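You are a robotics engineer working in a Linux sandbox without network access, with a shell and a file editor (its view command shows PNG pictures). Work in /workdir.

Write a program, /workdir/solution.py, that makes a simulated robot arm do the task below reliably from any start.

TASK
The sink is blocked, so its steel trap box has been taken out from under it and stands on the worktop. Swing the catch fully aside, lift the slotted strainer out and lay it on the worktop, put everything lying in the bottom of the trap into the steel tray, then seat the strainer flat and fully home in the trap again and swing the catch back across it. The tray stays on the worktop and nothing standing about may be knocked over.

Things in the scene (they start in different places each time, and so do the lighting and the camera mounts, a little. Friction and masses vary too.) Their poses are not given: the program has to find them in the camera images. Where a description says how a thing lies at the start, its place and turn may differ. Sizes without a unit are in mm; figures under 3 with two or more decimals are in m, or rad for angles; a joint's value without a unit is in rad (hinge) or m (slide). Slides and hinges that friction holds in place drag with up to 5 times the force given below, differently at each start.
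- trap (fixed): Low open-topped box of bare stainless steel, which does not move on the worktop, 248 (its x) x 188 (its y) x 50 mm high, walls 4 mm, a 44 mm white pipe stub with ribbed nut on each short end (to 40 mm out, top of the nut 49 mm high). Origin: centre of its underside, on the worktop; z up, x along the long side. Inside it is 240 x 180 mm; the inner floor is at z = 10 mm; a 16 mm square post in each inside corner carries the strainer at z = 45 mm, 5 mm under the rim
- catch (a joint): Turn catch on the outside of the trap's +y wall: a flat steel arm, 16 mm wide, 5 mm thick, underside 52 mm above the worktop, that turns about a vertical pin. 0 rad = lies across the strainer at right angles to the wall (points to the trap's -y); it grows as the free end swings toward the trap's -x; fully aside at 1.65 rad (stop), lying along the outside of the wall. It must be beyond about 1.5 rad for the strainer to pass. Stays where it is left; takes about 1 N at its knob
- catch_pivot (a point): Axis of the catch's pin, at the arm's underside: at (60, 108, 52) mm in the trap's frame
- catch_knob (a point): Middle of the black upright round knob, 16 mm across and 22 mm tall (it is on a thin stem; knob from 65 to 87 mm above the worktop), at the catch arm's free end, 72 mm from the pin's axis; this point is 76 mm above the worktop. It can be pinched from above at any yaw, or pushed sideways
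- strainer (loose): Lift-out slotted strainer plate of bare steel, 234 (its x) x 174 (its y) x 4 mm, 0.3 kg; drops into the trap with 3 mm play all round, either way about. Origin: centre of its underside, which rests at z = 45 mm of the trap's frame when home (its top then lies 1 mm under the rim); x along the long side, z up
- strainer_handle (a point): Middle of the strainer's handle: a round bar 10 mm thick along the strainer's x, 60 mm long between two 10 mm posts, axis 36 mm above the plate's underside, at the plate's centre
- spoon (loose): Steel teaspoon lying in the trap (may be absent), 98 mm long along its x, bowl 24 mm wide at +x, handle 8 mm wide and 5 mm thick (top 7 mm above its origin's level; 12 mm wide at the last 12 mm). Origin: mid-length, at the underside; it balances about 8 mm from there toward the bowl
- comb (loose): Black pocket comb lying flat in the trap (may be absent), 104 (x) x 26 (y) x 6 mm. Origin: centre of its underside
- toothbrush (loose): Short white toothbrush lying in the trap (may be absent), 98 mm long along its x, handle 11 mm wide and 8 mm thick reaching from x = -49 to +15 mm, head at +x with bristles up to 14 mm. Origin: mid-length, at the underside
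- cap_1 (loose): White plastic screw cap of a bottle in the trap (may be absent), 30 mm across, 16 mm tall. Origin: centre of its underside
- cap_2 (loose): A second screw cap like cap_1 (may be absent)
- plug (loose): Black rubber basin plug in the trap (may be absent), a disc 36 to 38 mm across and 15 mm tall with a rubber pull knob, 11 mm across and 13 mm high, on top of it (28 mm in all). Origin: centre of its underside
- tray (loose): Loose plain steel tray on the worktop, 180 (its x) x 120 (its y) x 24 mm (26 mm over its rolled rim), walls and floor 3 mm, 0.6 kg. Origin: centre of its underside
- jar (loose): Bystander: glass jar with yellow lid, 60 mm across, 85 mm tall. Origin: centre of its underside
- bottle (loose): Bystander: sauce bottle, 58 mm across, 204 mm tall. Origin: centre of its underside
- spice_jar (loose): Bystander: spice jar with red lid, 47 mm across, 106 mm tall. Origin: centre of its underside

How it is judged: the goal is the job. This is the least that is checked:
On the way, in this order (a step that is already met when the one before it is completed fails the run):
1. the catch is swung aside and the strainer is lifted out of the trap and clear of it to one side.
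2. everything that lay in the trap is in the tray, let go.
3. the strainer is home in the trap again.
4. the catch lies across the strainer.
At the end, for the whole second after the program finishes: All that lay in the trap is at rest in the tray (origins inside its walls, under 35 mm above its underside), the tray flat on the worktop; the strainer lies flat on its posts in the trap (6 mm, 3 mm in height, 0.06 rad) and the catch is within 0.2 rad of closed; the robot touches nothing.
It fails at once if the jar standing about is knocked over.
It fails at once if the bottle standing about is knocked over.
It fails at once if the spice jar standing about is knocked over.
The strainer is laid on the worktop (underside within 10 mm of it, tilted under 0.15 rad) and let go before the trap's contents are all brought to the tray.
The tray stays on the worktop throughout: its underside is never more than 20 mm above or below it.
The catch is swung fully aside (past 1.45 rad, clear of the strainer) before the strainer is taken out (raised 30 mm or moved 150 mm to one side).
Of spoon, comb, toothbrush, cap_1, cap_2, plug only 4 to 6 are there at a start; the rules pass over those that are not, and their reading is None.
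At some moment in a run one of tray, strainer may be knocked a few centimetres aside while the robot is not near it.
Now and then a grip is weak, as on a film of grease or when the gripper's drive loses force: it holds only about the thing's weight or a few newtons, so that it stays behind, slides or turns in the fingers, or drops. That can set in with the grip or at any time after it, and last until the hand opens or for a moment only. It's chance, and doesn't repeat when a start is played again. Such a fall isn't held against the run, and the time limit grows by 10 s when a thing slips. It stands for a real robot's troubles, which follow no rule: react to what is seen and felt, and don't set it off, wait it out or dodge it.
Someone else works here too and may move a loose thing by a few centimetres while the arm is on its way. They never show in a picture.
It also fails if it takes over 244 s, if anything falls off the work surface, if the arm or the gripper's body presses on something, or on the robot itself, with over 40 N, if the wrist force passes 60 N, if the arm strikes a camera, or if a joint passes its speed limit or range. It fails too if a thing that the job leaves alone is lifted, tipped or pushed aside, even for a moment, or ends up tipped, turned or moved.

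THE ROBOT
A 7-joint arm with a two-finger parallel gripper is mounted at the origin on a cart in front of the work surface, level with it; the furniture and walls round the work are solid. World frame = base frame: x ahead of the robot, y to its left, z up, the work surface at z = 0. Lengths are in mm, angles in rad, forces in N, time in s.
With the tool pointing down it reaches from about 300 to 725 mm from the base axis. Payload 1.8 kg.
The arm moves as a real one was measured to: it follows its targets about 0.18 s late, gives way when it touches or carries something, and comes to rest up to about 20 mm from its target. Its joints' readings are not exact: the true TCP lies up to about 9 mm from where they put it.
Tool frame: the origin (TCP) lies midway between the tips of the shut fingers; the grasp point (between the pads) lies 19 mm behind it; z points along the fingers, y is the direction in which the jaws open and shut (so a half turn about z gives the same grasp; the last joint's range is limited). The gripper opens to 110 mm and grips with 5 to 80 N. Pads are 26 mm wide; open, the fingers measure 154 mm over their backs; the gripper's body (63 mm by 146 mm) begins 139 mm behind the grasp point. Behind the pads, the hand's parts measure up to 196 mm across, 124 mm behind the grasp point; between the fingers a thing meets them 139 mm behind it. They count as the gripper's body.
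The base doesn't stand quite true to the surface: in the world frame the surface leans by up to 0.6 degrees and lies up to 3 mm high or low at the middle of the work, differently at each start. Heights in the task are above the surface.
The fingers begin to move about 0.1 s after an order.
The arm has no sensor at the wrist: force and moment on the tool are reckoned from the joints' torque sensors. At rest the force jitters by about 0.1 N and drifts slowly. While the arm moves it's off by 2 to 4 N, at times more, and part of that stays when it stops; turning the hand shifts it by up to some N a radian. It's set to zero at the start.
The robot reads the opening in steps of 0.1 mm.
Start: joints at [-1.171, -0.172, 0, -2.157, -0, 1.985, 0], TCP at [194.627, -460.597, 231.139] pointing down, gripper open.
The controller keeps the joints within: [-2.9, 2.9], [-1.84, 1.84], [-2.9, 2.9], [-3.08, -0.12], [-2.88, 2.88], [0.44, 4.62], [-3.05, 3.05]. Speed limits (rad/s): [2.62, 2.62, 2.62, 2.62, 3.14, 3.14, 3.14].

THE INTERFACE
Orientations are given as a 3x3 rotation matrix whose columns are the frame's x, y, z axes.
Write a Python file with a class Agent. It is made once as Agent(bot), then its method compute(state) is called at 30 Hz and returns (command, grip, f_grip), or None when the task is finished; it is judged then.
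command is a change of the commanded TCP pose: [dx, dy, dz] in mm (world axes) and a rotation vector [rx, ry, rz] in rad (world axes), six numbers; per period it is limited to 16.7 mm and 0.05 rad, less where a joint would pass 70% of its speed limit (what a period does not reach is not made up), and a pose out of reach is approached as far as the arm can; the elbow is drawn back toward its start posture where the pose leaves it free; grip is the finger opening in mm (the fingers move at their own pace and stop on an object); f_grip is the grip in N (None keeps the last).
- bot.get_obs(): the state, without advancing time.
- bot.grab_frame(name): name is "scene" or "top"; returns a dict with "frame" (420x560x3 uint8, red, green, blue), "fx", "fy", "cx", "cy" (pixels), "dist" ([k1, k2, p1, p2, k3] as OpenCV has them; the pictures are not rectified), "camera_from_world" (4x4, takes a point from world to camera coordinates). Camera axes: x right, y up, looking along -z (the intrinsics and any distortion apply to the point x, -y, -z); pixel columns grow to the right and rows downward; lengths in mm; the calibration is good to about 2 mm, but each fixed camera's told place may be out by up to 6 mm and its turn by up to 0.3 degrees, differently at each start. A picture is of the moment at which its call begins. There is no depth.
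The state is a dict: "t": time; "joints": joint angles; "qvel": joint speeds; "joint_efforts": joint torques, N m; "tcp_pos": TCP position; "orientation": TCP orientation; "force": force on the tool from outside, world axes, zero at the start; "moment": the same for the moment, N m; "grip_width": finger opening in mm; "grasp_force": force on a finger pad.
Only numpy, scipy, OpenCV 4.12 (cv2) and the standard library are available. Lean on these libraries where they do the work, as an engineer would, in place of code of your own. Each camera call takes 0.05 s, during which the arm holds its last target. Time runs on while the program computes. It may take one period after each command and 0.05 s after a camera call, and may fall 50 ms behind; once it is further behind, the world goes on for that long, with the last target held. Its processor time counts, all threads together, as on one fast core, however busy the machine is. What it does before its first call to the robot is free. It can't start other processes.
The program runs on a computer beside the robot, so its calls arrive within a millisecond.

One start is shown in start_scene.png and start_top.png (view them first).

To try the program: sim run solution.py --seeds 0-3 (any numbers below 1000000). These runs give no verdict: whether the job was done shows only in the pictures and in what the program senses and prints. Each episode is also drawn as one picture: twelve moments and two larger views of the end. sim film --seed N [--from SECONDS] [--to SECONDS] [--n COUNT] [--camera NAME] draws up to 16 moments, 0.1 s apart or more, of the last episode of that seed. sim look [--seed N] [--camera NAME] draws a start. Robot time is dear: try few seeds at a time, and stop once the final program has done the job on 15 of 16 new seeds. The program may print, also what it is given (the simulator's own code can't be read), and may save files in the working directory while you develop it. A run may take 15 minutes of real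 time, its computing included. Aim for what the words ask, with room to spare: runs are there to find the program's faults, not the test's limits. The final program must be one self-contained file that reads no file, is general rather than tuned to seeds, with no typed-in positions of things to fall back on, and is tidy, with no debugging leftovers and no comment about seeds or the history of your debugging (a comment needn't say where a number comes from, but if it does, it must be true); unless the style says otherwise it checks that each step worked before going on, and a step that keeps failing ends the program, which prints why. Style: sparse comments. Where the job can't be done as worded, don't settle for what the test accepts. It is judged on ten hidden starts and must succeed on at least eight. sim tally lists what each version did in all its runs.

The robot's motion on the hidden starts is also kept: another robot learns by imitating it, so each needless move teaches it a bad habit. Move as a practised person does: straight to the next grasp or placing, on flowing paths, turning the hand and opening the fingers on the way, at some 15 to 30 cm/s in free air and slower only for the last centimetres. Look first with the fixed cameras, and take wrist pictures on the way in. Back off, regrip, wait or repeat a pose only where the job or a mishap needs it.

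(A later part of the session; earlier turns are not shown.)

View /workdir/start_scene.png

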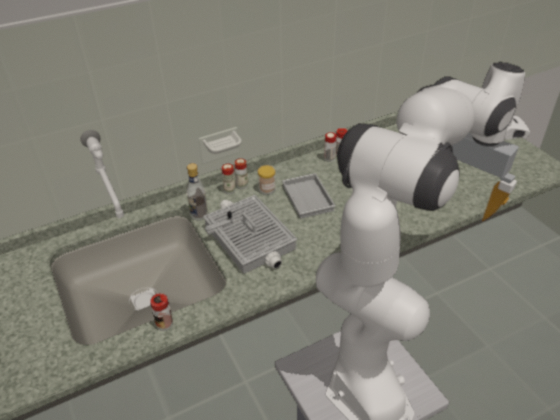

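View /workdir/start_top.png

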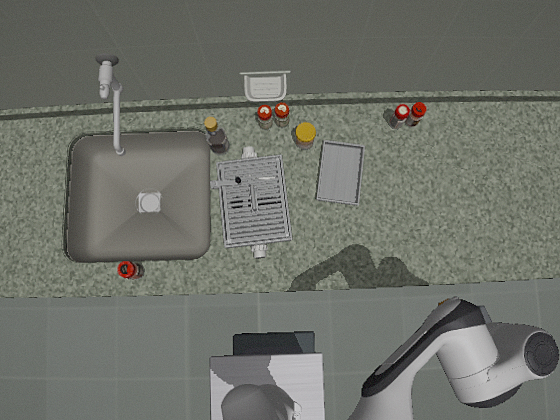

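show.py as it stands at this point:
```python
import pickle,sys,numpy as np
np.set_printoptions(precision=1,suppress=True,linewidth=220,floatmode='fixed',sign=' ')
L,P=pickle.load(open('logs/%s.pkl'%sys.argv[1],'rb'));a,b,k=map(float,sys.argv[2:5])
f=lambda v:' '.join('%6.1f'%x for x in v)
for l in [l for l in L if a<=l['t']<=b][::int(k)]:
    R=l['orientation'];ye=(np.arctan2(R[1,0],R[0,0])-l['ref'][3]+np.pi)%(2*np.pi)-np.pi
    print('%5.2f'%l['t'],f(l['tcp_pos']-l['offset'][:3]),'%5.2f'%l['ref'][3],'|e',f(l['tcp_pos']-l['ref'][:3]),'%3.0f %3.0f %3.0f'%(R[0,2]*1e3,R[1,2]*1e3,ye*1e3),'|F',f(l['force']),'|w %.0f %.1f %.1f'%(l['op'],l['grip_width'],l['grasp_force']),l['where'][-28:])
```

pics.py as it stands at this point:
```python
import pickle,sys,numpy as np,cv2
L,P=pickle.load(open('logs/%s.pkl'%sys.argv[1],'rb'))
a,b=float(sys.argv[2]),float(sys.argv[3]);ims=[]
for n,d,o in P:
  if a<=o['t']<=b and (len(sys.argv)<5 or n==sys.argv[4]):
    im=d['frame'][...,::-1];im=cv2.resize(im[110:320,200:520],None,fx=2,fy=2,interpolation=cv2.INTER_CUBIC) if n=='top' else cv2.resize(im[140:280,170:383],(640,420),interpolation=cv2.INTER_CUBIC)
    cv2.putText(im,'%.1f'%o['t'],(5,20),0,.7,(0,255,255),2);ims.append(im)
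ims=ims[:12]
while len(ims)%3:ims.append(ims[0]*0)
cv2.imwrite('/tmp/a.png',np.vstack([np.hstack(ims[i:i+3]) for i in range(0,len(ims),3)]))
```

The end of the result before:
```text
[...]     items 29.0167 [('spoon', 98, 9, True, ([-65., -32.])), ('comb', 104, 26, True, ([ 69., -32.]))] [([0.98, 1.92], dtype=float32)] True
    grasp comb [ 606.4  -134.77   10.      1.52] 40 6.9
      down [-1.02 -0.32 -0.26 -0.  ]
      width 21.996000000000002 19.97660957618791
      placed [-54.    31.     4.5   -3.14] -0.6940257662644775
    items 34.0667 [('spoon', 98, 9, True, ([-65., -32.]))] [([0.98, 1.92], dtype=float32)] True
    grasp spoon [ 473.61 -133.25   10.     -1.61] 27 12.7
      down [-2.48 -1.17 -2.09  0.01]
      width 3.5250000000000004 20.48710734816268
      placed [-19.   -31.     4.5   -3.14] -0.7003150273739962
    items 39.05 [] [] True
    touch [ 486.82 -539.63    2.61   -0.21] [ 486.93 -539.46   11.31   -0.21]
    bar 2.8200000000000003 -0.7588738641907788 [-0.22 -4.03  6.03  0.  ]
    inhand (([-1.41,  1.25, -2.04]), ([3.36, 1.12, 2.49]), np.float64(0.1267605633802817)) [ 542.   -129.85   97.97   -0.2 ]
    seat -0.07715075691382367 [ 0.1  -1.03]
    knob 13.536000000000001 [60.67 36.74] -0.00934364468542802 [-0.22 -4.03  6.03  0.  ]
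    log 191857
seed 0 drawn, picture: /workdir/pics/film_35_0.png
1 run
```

View /workdir/pics/film_35_0.png

```bash
cd /workdir; python3 show.py 191857 9.5 20.5 3; python3 pics.py 191857 10 50 top
```

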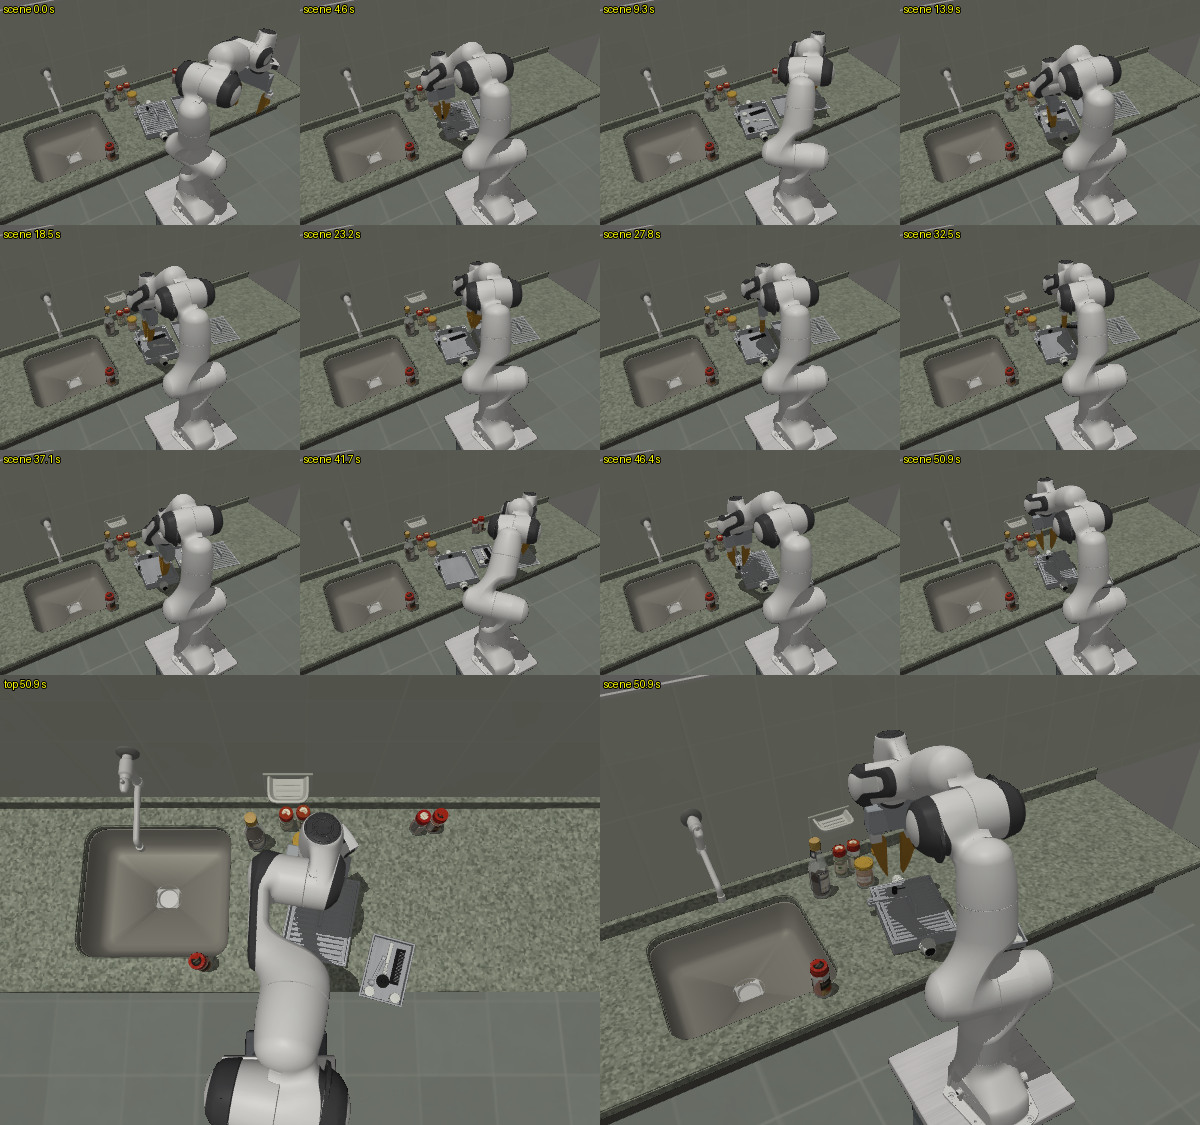

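```text
 9.50  494.3 -500.7   80.4 -0.20 |e    1.7    2.7   -1.1   1   2  -1 |F   -7.8   -1.2   -2.6 |w 0 6.1 50.0 ay_strainer/lower/until/tick
 9.60  491.1 -522.2   72.0 -0.20 |e    0.9    0.3   -2.1   4  -2  -1 |F   -8.1   -4.8   -1.0 |w 0 6.1 50.0 _out/lay_strainer/lower/tick
 9.70  487.1 -535.1   53.6 -0.20 |e   -1.5   -0.7   -2.4   3  -6  -2 |F   -8.6   -3.8   -3.7 |w 0 6.1 50.0 _out/lay_strainer/lower/tick
 9.80  485.2 -538.8   33.4 -0.20 |e   -2.7    0.5   -1.0  -2  -4  -2 |F   -7.9   -2.8   -3.6 |w 0 6.1 50.0 _out/lay_strainer/lower/tick
 9.90  485.8 -538.1   18.6 -0.20 |e   -2.1    1.9    0.2  -7   0  -1 |F   -8.6   -2.0   -3.9 |w 0 6.1 50.0 _out/lay_strainer/lower/tick
10.00  487.1 -537.9   11.1 -0.20 |e   -0.7    2.1   -0.7  -7   3   1 |F   -8.9   -2.7   -4.4 |w 0 6.1 50.0 _out/lay_strainer/lower/tick
10.10  488.0 -538.7    7.3 -0.20 |e    0.2    1.2   -1.6  -4   2  -0 |F   -7.6   -0.9   -2.2 |w 0 6.1 50.0 _out/lay_strainer/lower/tick
10.20  488.3 -539.5    6.1 -0.20 |e    0.5    0.5    0.1  -1   1  -1 |F   -8.2   -1.7   -1.9 |w 0 6.1 50.0 _out/lay_strainer/lower/tick
10.35  488.9 -540.1    6.1 -0.20 |e    1.1   -0.2   -0.1   2  -0  -2 |F   -8.8   -2.0    2.1 |w 46 6.1 50.0 t/fetch_next/pick/until/tick
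10.45  489.3 -540.3    6.9 -0.20 |e    1.4   -0.4    0.7   3  -1  -2 |F   -8.2   -1.4   -0.8 |w 46 26.1 0.0 t/fetch_next/pick/until/tick
10.55  490.3 -540.8    9.4 -0.20 |e    2.5   -0.9    3.2   6  -3  -2 |F   -8.9   -1.6   -1.2 |w 46 43.6 0.0 t/fetch_next/pick/until/tick
10.65  490.2 -540.3   16.6 -0.20 |e    2.3   -0.4    5.6   6  -2  -1 |F   -7.8   -2.6   -2.4 |w 46 45.7 0.0 t/fetch_next/pick/until/tick
10.75  488.8 -539.3   32.1 -0.20 |e    1.0    0.6    5.8   3  -0   1 |F   -9.1   -2.8   -1.8 |w 46 46.0 0.0 t/fetch_next/pick/until/tick
10.85  489.2 -536.9   51.9 -0.20 |e    1.3    1.3    3.9   5   1   2 |F   -8.4   -2.7   -0.5 |w 47 46.0 0.0 h_next/pick/lower/until/tick
10.95  489.6 -529.2   68.0 -0.23 |e    1.8    1.2    1.7  11   1  -2 |F   -6.7   -3.9    0.3 |w 47 46.5 0.0 h_next/pick/lower/until/tick
11.05  488.1 -513.0   75.8 -0.28 |e    0.4    1.1    1.5  11   1  -6 |F   -7.8   -3.6    0.2 |w 47 47.0 0.0 h_next/pick/lower/until/tick
11.15  487.3 -488.4   78.6 -0.36 |e   -0.3    2.0    3.6   3   2  -7 |F   -7.7   -2.6   -1.5 |w 47 47.0 0.0 h_next/pick/lower/until/tick
11.25  489.1 -459.3   79.6 -0.45 |e    1.6    3.4    4.6  -2   2  -5 |F   -6.7   -0.7    0.4 |w 47 47.0 0.0 h_next/pick/lower/until/tick
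11.35  490.9 -430.2   78.8 -0.54 |e    3.6    4.5    3.8   1   3  -3 |F   -5.9    0.2   -0.3 |w 47 47.0 0.0 h_next/pick/lower/until/tick
11.45  489.2 -403.2   77.6 -0.63 |e    2.1    3.5    2.6  -0   2  -2 |F   -4.7   -0.8   -1.1 |w 47 47.0 0.0 h_next/pick/lower/until/tick
11.55  486.6 -377.2   77.3 -0.72 |e   -0.4    1.5    2.3  -5  -2  -1 |F   -5.5   -0.4   -1.5 |w 47 47.0 0.0 h_next/pick/lower/until/tick
11.65  487.0 -349.3   77.1 -0.81 |e    0.1    1.4    2.1  -5  -4  -2 |F   -2.6   -0.6   -0.1 |w 47 47.0 0.0 h_next/pick/lower/until/tick
11.75  487.8 -320.5   76.3 -0.90 |e    1.1    2.2    1.3  -0  -2  -1 |F   -2.7    0.2   -0.6 |w 47 47.0 0.0 h_next/pick/lower/until/tick
11.85  486.1 -293.5   75.5 -0.99 |e   -0.5    1.2    0.5  -0  -1   0 |F   -2.1   -0.1   -0.8 |w 47 47.0 0.0 h_next/pick/lower/until/tick
11.95  484.4 -267.2   75.4 -1.08 |e   -2.0   -0.5    0.4  -4  -4   1 |F   -0.3   -0.8   -0.9 |w 47 47.0 0.0 h_next/pick/lower/until/tick
12.05  485.5 -238.2   75.4 -1.17 |e   -0.8    0.5    0.4  -3  -3   0 |F   -0.5   -0.0   -1.0 |w 47 47.0 0.0 h_next/pick/lower/until/tick
12.15  486.0 -209.2   75.0 -1.26 |e   -0.1    1.5    0.0  -0  -1   2 |F    2.1    0.1   -1.0 |w 47 47.0 0.0 h_next/pick/lower/until/tick
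12.25  484.7 -182.0   74.7 -1.35 |e   -1.2    0.7   -0.3  -1   1   1 |F   -0.0    0.5   -1.0 |w 47 47.0 0.0 h_next/pick/lower/until/tick
12.35  484.2 -154.8   74.8 -1.45 |e   -1.6   -0.0   -0.2  -2   1   0 |F    1.4   -0.6   -0.2 |w 47 47.0 0.0 h_next/pick/lower/until/tick
12.45  484.5 -126.5   74.9 -1.54 |e   -1.2    0.2   -0.1  -2   1   0 |F    1.8   -1.4   -0.5 |w 47 47.0 0.0 h_next/pick/lower/until/tick
12.55  484.3  -99.9   74.7 -1.62 |e   -1.3   -0.5   -0.3  -2  -1   3 |F    3.6    0.0    0.1 |w 47 47.0 0.0 h_next/pick/lower/until/tick
12.65  483.6  -79.3   74.4 -1.70 |e   -1.9   -2.3   -0.6  -3  -2   6 |F    4.2   -0.5   -0.2 |w 47 47.0 0.0 h_next/pick/lower/until/tick
12.75  484.9  -66.1   70.0 -1.74 |e   -0.5   -3.6   -1.9   3  -3   7 |F    3.5   -0.3    2.7 |w 47 47.0 0.0 h_next/pick/lower/until/tick
12.85  485.2  -60.1   55.6 -1.76 |e   -0.1   -3.9   -2.2   8  -3   7 |F    3.7   -1.0    1.4 |w 47 47.0 0.0 t/fetch_next/pick/lower/tick
12.95  483.0  -59.1   36.3 -1.77 |e   -2.3   -4.0   -0.5   1  -4   7 |F    4.0   -3.1   -0.8 |w 47 47.0 0.0 t/fetch_next/pick/lower/tick
13.05  481.9  -57.7   20.9 -1.77 |e   -3.4   -2.6    0.8  -7   0   5 |F    4.7   -1.9   -1.7 |w 47 47.0 0.0 t/fetch_next/pick/lower/tick
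13.20  482.7  -56.9   12.3 -1.77 |e   -2.6   -1.8   -1.8  -9   3   5 |F    3.9   -2.5   -0.6 |w 0 47.0 0.0 ersist/fetch_next/pick/close
13.30  484.2  -56.8   12.4 -1.77 |e   -1.1   -1.7   -1.7  -5   3   4 |F    3.4   -3.4   -0.9 |w 0 47.0 0.0 ersist/fetch_next/pick/close
13.40  484.9  -56.8   12.5 -1.77 |e   -0.4   -1.7   -1.6  -3   2   4 |F    1.9   -1.9    1.3 |w 0 33.0 20.0 ersist/fetch_next/pick/close
13.50  484.9  -56.8   12.5 -1.77 |e   -0.4   -1.6   -1.6  -3   2   4 |F    1.9   -2.1    1.1 |w 0 33.0 20.0 /fetch_next/place/until/tick
13.60  485.1  -56.6   12.7 -1.77 |e   -0.2   -1.4   -1.4  -2   1   3 |F    2.7   -2.7   -1.0 |w 0 33.0 20.0 /fetch_next/place/until/tick
13.70  484.9  -56.2   16.4 -1.77 |e   -0.4   -1.1   -0.2  -2   0   3 |F    4.0   -2.5   -3.6 |w 0 33.0 20.0 /fetch_next/place/until/tick
13.80  483.9  -57.1   29.9 -1.77 |e   -1.4   -2.0    0.5  -7  -3   4 |F    4.2   -2.3   -2.5 |w 0 33.0 20.0 /fetch_next/place/until/tick
13.90  486.3  -59.1   50.8 -1.77 |e    0.9   -3.7    0.3  -2  -8   1 |F    2.9   -1.3   -1.1 |w 0 33.0 20.0 /fetch_next/place/until/tick
14.00  488.4  -64.1   67.7 -1.75 |e    2.5   -4.7   -0.5   9 -11   1 |F    5.7    0.1    0.4 |w 0 33.0 20.0 /fetch_next/place/until/tick
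14.10  488.7  -74.7   74.7 -1.70 |e    1.1   -4.0   -0.0  13 -10   4 |F    3.4    0.1    0.3 |w 0 33.0 20.0 /fetch_next/place/until/tick
14.25  492.3 -103.2   77.6 -1.57 |e   -0.1   -0.6    2.6   5  -5  -1 |F    3.9    0.0   -0.7 |w 0 33.0 20.0 _next/place/lower/until/tick
14.35  497.2 -127.4   77.3 -1.45 |e    0.7    2.4    2.3   3  -4 -29 |F    3.0    2.1   -0.9 |w 0 33.0 20.0 _next/place/lower/until/tick
14.45  501.5 -156.5   75.8 -1.34 |e    0.8    1.1    0.8   1  -3 -23 |F    0.6    0.7   -0.7 |w 0 33.0 20.0 _next/place/lower/until/tick
14.55  505.2 -186.1   74.9 -1.22 |e    0.4   -0.9   -0.1  -1  -1  -5 |F   -0.3   -0.3   -1.1 |w 0 33.0 20.0 _next/place/lower/until/tick
14.65  509.5 -213.9   74.5 -1.11 |e    0.5   -0.9   -0.5  -2   1   8 |F   -0.8    1.6   -1.7 |w 0 33.0 20.0 _next/place/lower/until/tick
14.75  514.0 -241.5   74.5 -0.99 |e    0.9   -0.9   -0.5  -1   1  14 |F   -2.3    0.8   -1.6 |w 0 33.0 20.0 _next/place/lower/until/tick
14.85  518.1 -269.4   74.3 -0.87 |e    0.8   -1.1   -0.7  -1  -0  14 |F   -2.9    0.2   -1.5 |w 0 33.0 20.0 _next/place/lower/until/tick
14.95  521.7 -294.3   72.3 -0.77 |e    0.7   -0.7   -2.1   1  -1   9 |F   -4.6   -0.2    1.1 |w 0 33.0 20.0 _next/place/lower/until/tick
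15.05  523.9 -312.3   62.4 -0.69 |e    0.0    0.1   -3.7   4  -1   4 |F   -4.7   -2.0    2.4 |w 0 33.0 20.0 /fetch_next/place/lower/tick
15.15  524.6 -323.0   44.4 -0.64 |e   -0.8   -0.2   -2.8   4  -2   0 |F   -5.3   -1.7   -0.5 |w 0 33.0 20.0 /fetch_next/place/lower/tick
15.25  523.8 -325.8   25.5 -0.63 |e   -2.1    0.4   -0.7  -0  -0  -3 |F   -5.1   -0.9   -1.8 |w 0 33.0 20.0 /fetch_next/place/lower/tick
15.35  523.3 -325.0   13.0 -0.63 |e   -2.7    1.4   -0.2  -5   2  -3 |F   -5.3   -0.1   -2.9 |w 0 33.0 20.0 /fetch_next/place/lower/tick
15.45  523.9 -325.3    8.1 -0.63 |e   -2.0    1.1   -1.2  -6   2  -3 |F   -5.1    0.4   -1.1 |w 0 33.0 20.0 /fetch_next/place/lower/tick
15.60  524.8 -325.7    7.5 -0.63 |e   -1.2    0.7   -0.7  -4   1  -3 |F   -5.2   -0.8   -0.4 |w 45 33.0 20.0 t/fetch_next/pick/until/tick
15.70  524.9 -325.5    7.5 -0.63 |e   -1.0    0.9   -0.7  -4   1  -2 |F   -4.4    0.1   -0.1 |w 45 42.3 0.0 t/fetch_next/pick/until/tick
15.80  525.2 -325.6    8.0 -0.63 |e   -0.8    0.8   -0.3  -3   1  -2 |F   -5.0    0.4   -2.0 |w 45 44.7 0.0 t/fetch_next/pick/until/tick
15.90  526.0 -325.9   14.5 -0.63 |e    0.0    0.5    1.3  -1   0  -2 |F   -5.3    0.5   -3.1 |w 45 45.0 0.0 t/fetch_next/pick/until/tick
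16.00  526.5 -325.8   30.9 -0.63 |e    0.5    0.6    2.0  -1   1  -2 |F   -5.2   -0.6   -1.0 |w 45 45.0 0.0 t/fetch_next/pick/until/tick
16.10  527.4 -323.7   51.4 -0.64 |e    1.2    0.8    1.0   4   1  -2 |F   -5.3   -1.6   -0.4 |w 48 45.0 0.0 h_next/pick/lower/until/tick
16.20  528.7 -315.4   67.9 -0.67 |e    1.6    1.0    0.0   9  -0  -5 |F   -5.6   -2.2    1.4 |w 48 46.5 0.0 h_next/pick/lower/until/tick
16.30  530.3 -297.9   75.3 -0.73 |e    1.6    2.0    0.6  11   0  -9 |F   -4.2   -2.6    0.2 |w 48 47.8 0.0 h_next/pick/lower/until/tick
16.40  531.8 -272.8   77.1 -0.81 |e    0.5    3.2    2.1   5   2 -10 |F   -4.5   -1.0   -0.6 |w 48 47.9 0.0 h_next/pick/lower/until/tick
16.50  535.0 -245.3   77.2 -0.91 |e    0.8    3.2    2.2  -0   2  -8 |F   -2.0    0.3   -0.1 |w 48 47.9 0.0 h_next/pick/lower/until/tick
16.60  538.8 -216.9   76.3 -1.01 |e    1.6    3.7    1.3  -1   2  -6 |F   -1.5    0.8   -0.3 |w 48 47.9 0.0 h_next/pick/lower/until/tick
16.70  541.6 -188.6   75.5 -1.11 |e    1.5    4.2    0.5  -1   4  -4 |F   -1.5    1.5   -0.4 |w 48 47.9 0.0 h_next/pick/lower/until/tick
16.80  543.7 -161.9   75.3 -1.21 |e    0.7    3.1    0.3  -2   3  -3 |F   -0.0   -0.1   -0.6 |w 48 47.9 0.0 h_next/pick/lower/until/tick
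16.90  546.3 -135.3   75.3 -1.31 |e    0.4    1.9    0.3  -2   1  -2 |F    1.5   -0.8   -0.9 |w 48 47.9 0.0 h_next/pick/lower/until/tick
17.00  549.1 -108.5   75.1 -1.41 |e    0.3    1.5    0.1  -2   1   0 |F    1.4   -0.2   -0.4 |w 48 47.9 0.0 h_next/pick/lower/until/tick
17.10  550.9  -87.3   74.6 -1.49 |e   -0.2    0.5   -0.4  -2   2   4 |F    2.8   -0.0   -1.2 |w 48 47.9 0.0 h_next/pick/lower/until/tick
17.20  552.8  -75.0   70.0 -1.54 |e    0.2   -1.6   -1.8   3   2   6 |F    2.3   -0.2    1.3 |w 48 47.9 0.0 h_next/pick/lower/until/tick
17.30  553.5  -70.1   55.8 -1.57 |e    0.2   -3.0   -2.0   7  -1   7 |F    2.4    0.3    1.1 |w 48 47.9 0.0 t/fetch_next/pick/lower/tick
17.40  552.1  -68.3   36.5 -1.57 |e   -1.3   -2.2   -0.3   2   0   6 |F    1.5   -0.9   -1.3 |w 48 47.9 0.0 t/fetch_next/pick/lower/tick
17.50  551.1  -67.6   21.0 -1.57 |e   -2.3   -1.5    1.0  -5   3   6 |F    2.7   -1.9   -2.7 |w 48 47.9 0.0 t/fetch_next/pick/lower/tick
17.65  551.1  -67.2   12.5 -1.57 |e   -2.3   -1.1   -1.6  -7   4   5 |F    2.0   -1.7   -2.5 |w 0 47.9 0.0 ersist/fetch_next/pick/close
17.75  552.2  -67.3   12.6 -1.57 |e   -1.2   -1.2   -1.5  -3   4   4 |F    1.3    0.1   -0.6 |w 0 47.9 0.0 ersist/fetch_next/pick/close
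17.85  553.0  -67.4   12.8 -1.57 |e   -0.4   -1.3   -1.3  -1   4   3 |F    1.8    0.4   -0.6 |w 0 26.6 20.0 ersist/fetch_next/pick/close
17.95  553.0  -67.3   12.8 -1.57 |e   -0.4   -1.2   -1.3  -1   4   3 |F    2.0    0.1   -0.5 |w 0 26.6 20.0 /fetch_next/place/until/tick
18.05  553.1  -66.9   12.8 -1.57 |e   -0.3   -0.8   -1.3  -1   4   2 |F    2.7   -0.2    0.0 |w 0 26.6 20.0 /fetch_next/place/until/tick
18.15  553.5  -66.4   14.5 -1.57 |e    0.1   -0.3   -0.4   0   3   2 |F    3.1   -0.7   -2.8 |w 0 26.6 20.0 /fetch_next/place/until/tick
18.25  552.7  -66.2   24.6 -1.57 |e   -0.7   -0.1    0.8  -3   2   3 |F    2.5   -1.0   -3.7 |w 0 26.6 20.0 /fetch_next/place/until/tick
18.35  553.8  -67.2   44.0 -1.57 |e    0.3   -1.1    0.8  -2  -0   3 |F    2.5   -0.5   -1.4 |w 0 26.6 20.0 /fetch_next/place/until/tick
18.45  555.0  -71.0   63.1 -1.57 |e    1.8   -2.6   -0.3   6  -4   0 |F    3.5    0.4    1.0 |w 0 26.6 20.0 /fetch_next/place/until/tick
18.55  553.8  -80.5   73.5 -1.58 |e    1.3   -3.3   -0.2  11  -8  -1 |F    2.2    1.2    0.2 |w 0 26.6 20.0 /fetch_next/place/until/tick
18.70  549.6 -108.2   76.7 -1.61 |e   -0.5   -2.3    1.7   4  -8  -1 |F    3.3   -1.2   -1.5 |w 0 26.6 20.0 _next/place/lower/until/tick
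18.80  547.9 -131.8   76.7 -1.64 |e   -0.0    0.7    1.7   1  -6   0 |F    2.7   -0.2   -0.1 |w 0 26.6 20.0 _next/place/lower/until/tick
18.90  546.1 -159.5   75.8 -1.67 |e    0.5    0.9    0.8   0  -4  -2 |F    4.4    0.1   -1.6 |w 0 26.6 20.0 _next/place/lower/until/tick
19.00  543.2 -190.3   75.1 -1.70 |e   -0.1   -2.0    0.1  -1  -2  -4 |F    3.2   -2.7   -0.4 |w 0 26.6 20.0 _next/place/lower/until/tick
19.10  540.3 -218.9   74.8 -1.73 |e   -0.6   -2.6   -0.2  -2  -2  -6 |F    3.1   -0.6   -0.1 |w 0 26.6 20.0 _next/place/lower/until/tick
19.20  538.6 -244.7   74.6 -1.76 |e   -0.1   -0.9   -0.4  -2  -1  -6 |F    4.5   -1.6    0.5 |w 0 26.6 20.0 _next/place/lower/until/tick
19.30  537.4 -266.7   70.8 -1.78 |e    0.7    0.5   -1.9   0  -0  -4 |F    2.9   -3.1    1.1 |w 0 26.6 20.0 _next/place/lower/until/tick
19.40  536.2 -282.1   57.3 -1.80 |e    0.8    0.9   -2.8   4  -0  -3 |F    4.2   -4.0    0.7 |w 0 26.6 20.0 /fetch_next/place/lower/tick
19.50  533.8 -289.9   37.7 -1.81 |e   -0.9    0.6   -1.4   1  -1  -1 |F    4.4   -2.9   -1.2 |w 0 26.6 20.0 /fetch_next/place/lower/tick
19.60  532.2 -291.5   20.4 -1.81 |e   -2.5    0.6    0.1  -7  -1  -0 |F    4.4   -2.1   -2.2 |w 0 26.6 20.0 /fetch_next/place/lower/tick
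19.70  531.8 -291.3   10.5 -1.81 |e   -2.8    0.8   -0.6 -11  -1   1 |F    4.2   -3.1   -1.2 |w 0 26.6 20.0 /fetch_next/place/lower/tick
19.80  532.6 -291.5    7.1 -1.81 |e   -2.0    0.6   -1.7  -9  -2   1 |F    4.4   -2.3   -1.0 |w 0 26.6 20.0 /fetch_next/place/lower/tick
19.95  533.8 -291.7    7.5 -1.81 |e   -0.9    0.4   -0.7  -6  -2   1 |F    3.9   -2.3    0.0 |w 39 28.3 1.8 t/fetch_next/pick/until/tick
20.05  533.7 -292.0    7.5 -1.81 |e   -0.9    0.1   -0.7  -5  -2  -0 |F    3.9   -1.6    0.0 |w 39 37.4 0.0 t/fetch_next/pick/until/tick
20.15  534.2 -292.4    9.1 -1.81 |e   -0.4   -0.3    0.1  -3  -2  -1 |F    4.6   -2.1   -1.9 |w 39 38.5 0.0 t/fetch_next/pick/until/tick
20.25  534.7 -291.9   18.8 -1.81 |e    0.0    0.2    1.5  -2   0  -1 |F    4.5   -2.1   -3.4 |w 39 38.6 0.0 t/fetch_next/pick/until/tick
20.35  535.7 -290.8   37.4 -1.81 |e    1.1    1.1    1.5   1   3   0 |F    4.0   -4.1   -1.5 |w 39 38.6 0.0 t/fetch_next/pick/until/tick
20.45  536.3 -286.2   57.5 -1.81 |e    1.7    1.7    0.2   6   4   1 |F    4.4   -3.4   -0.7 |w 29 38.6 0.0 h_next/pick/lower/until/tick
```

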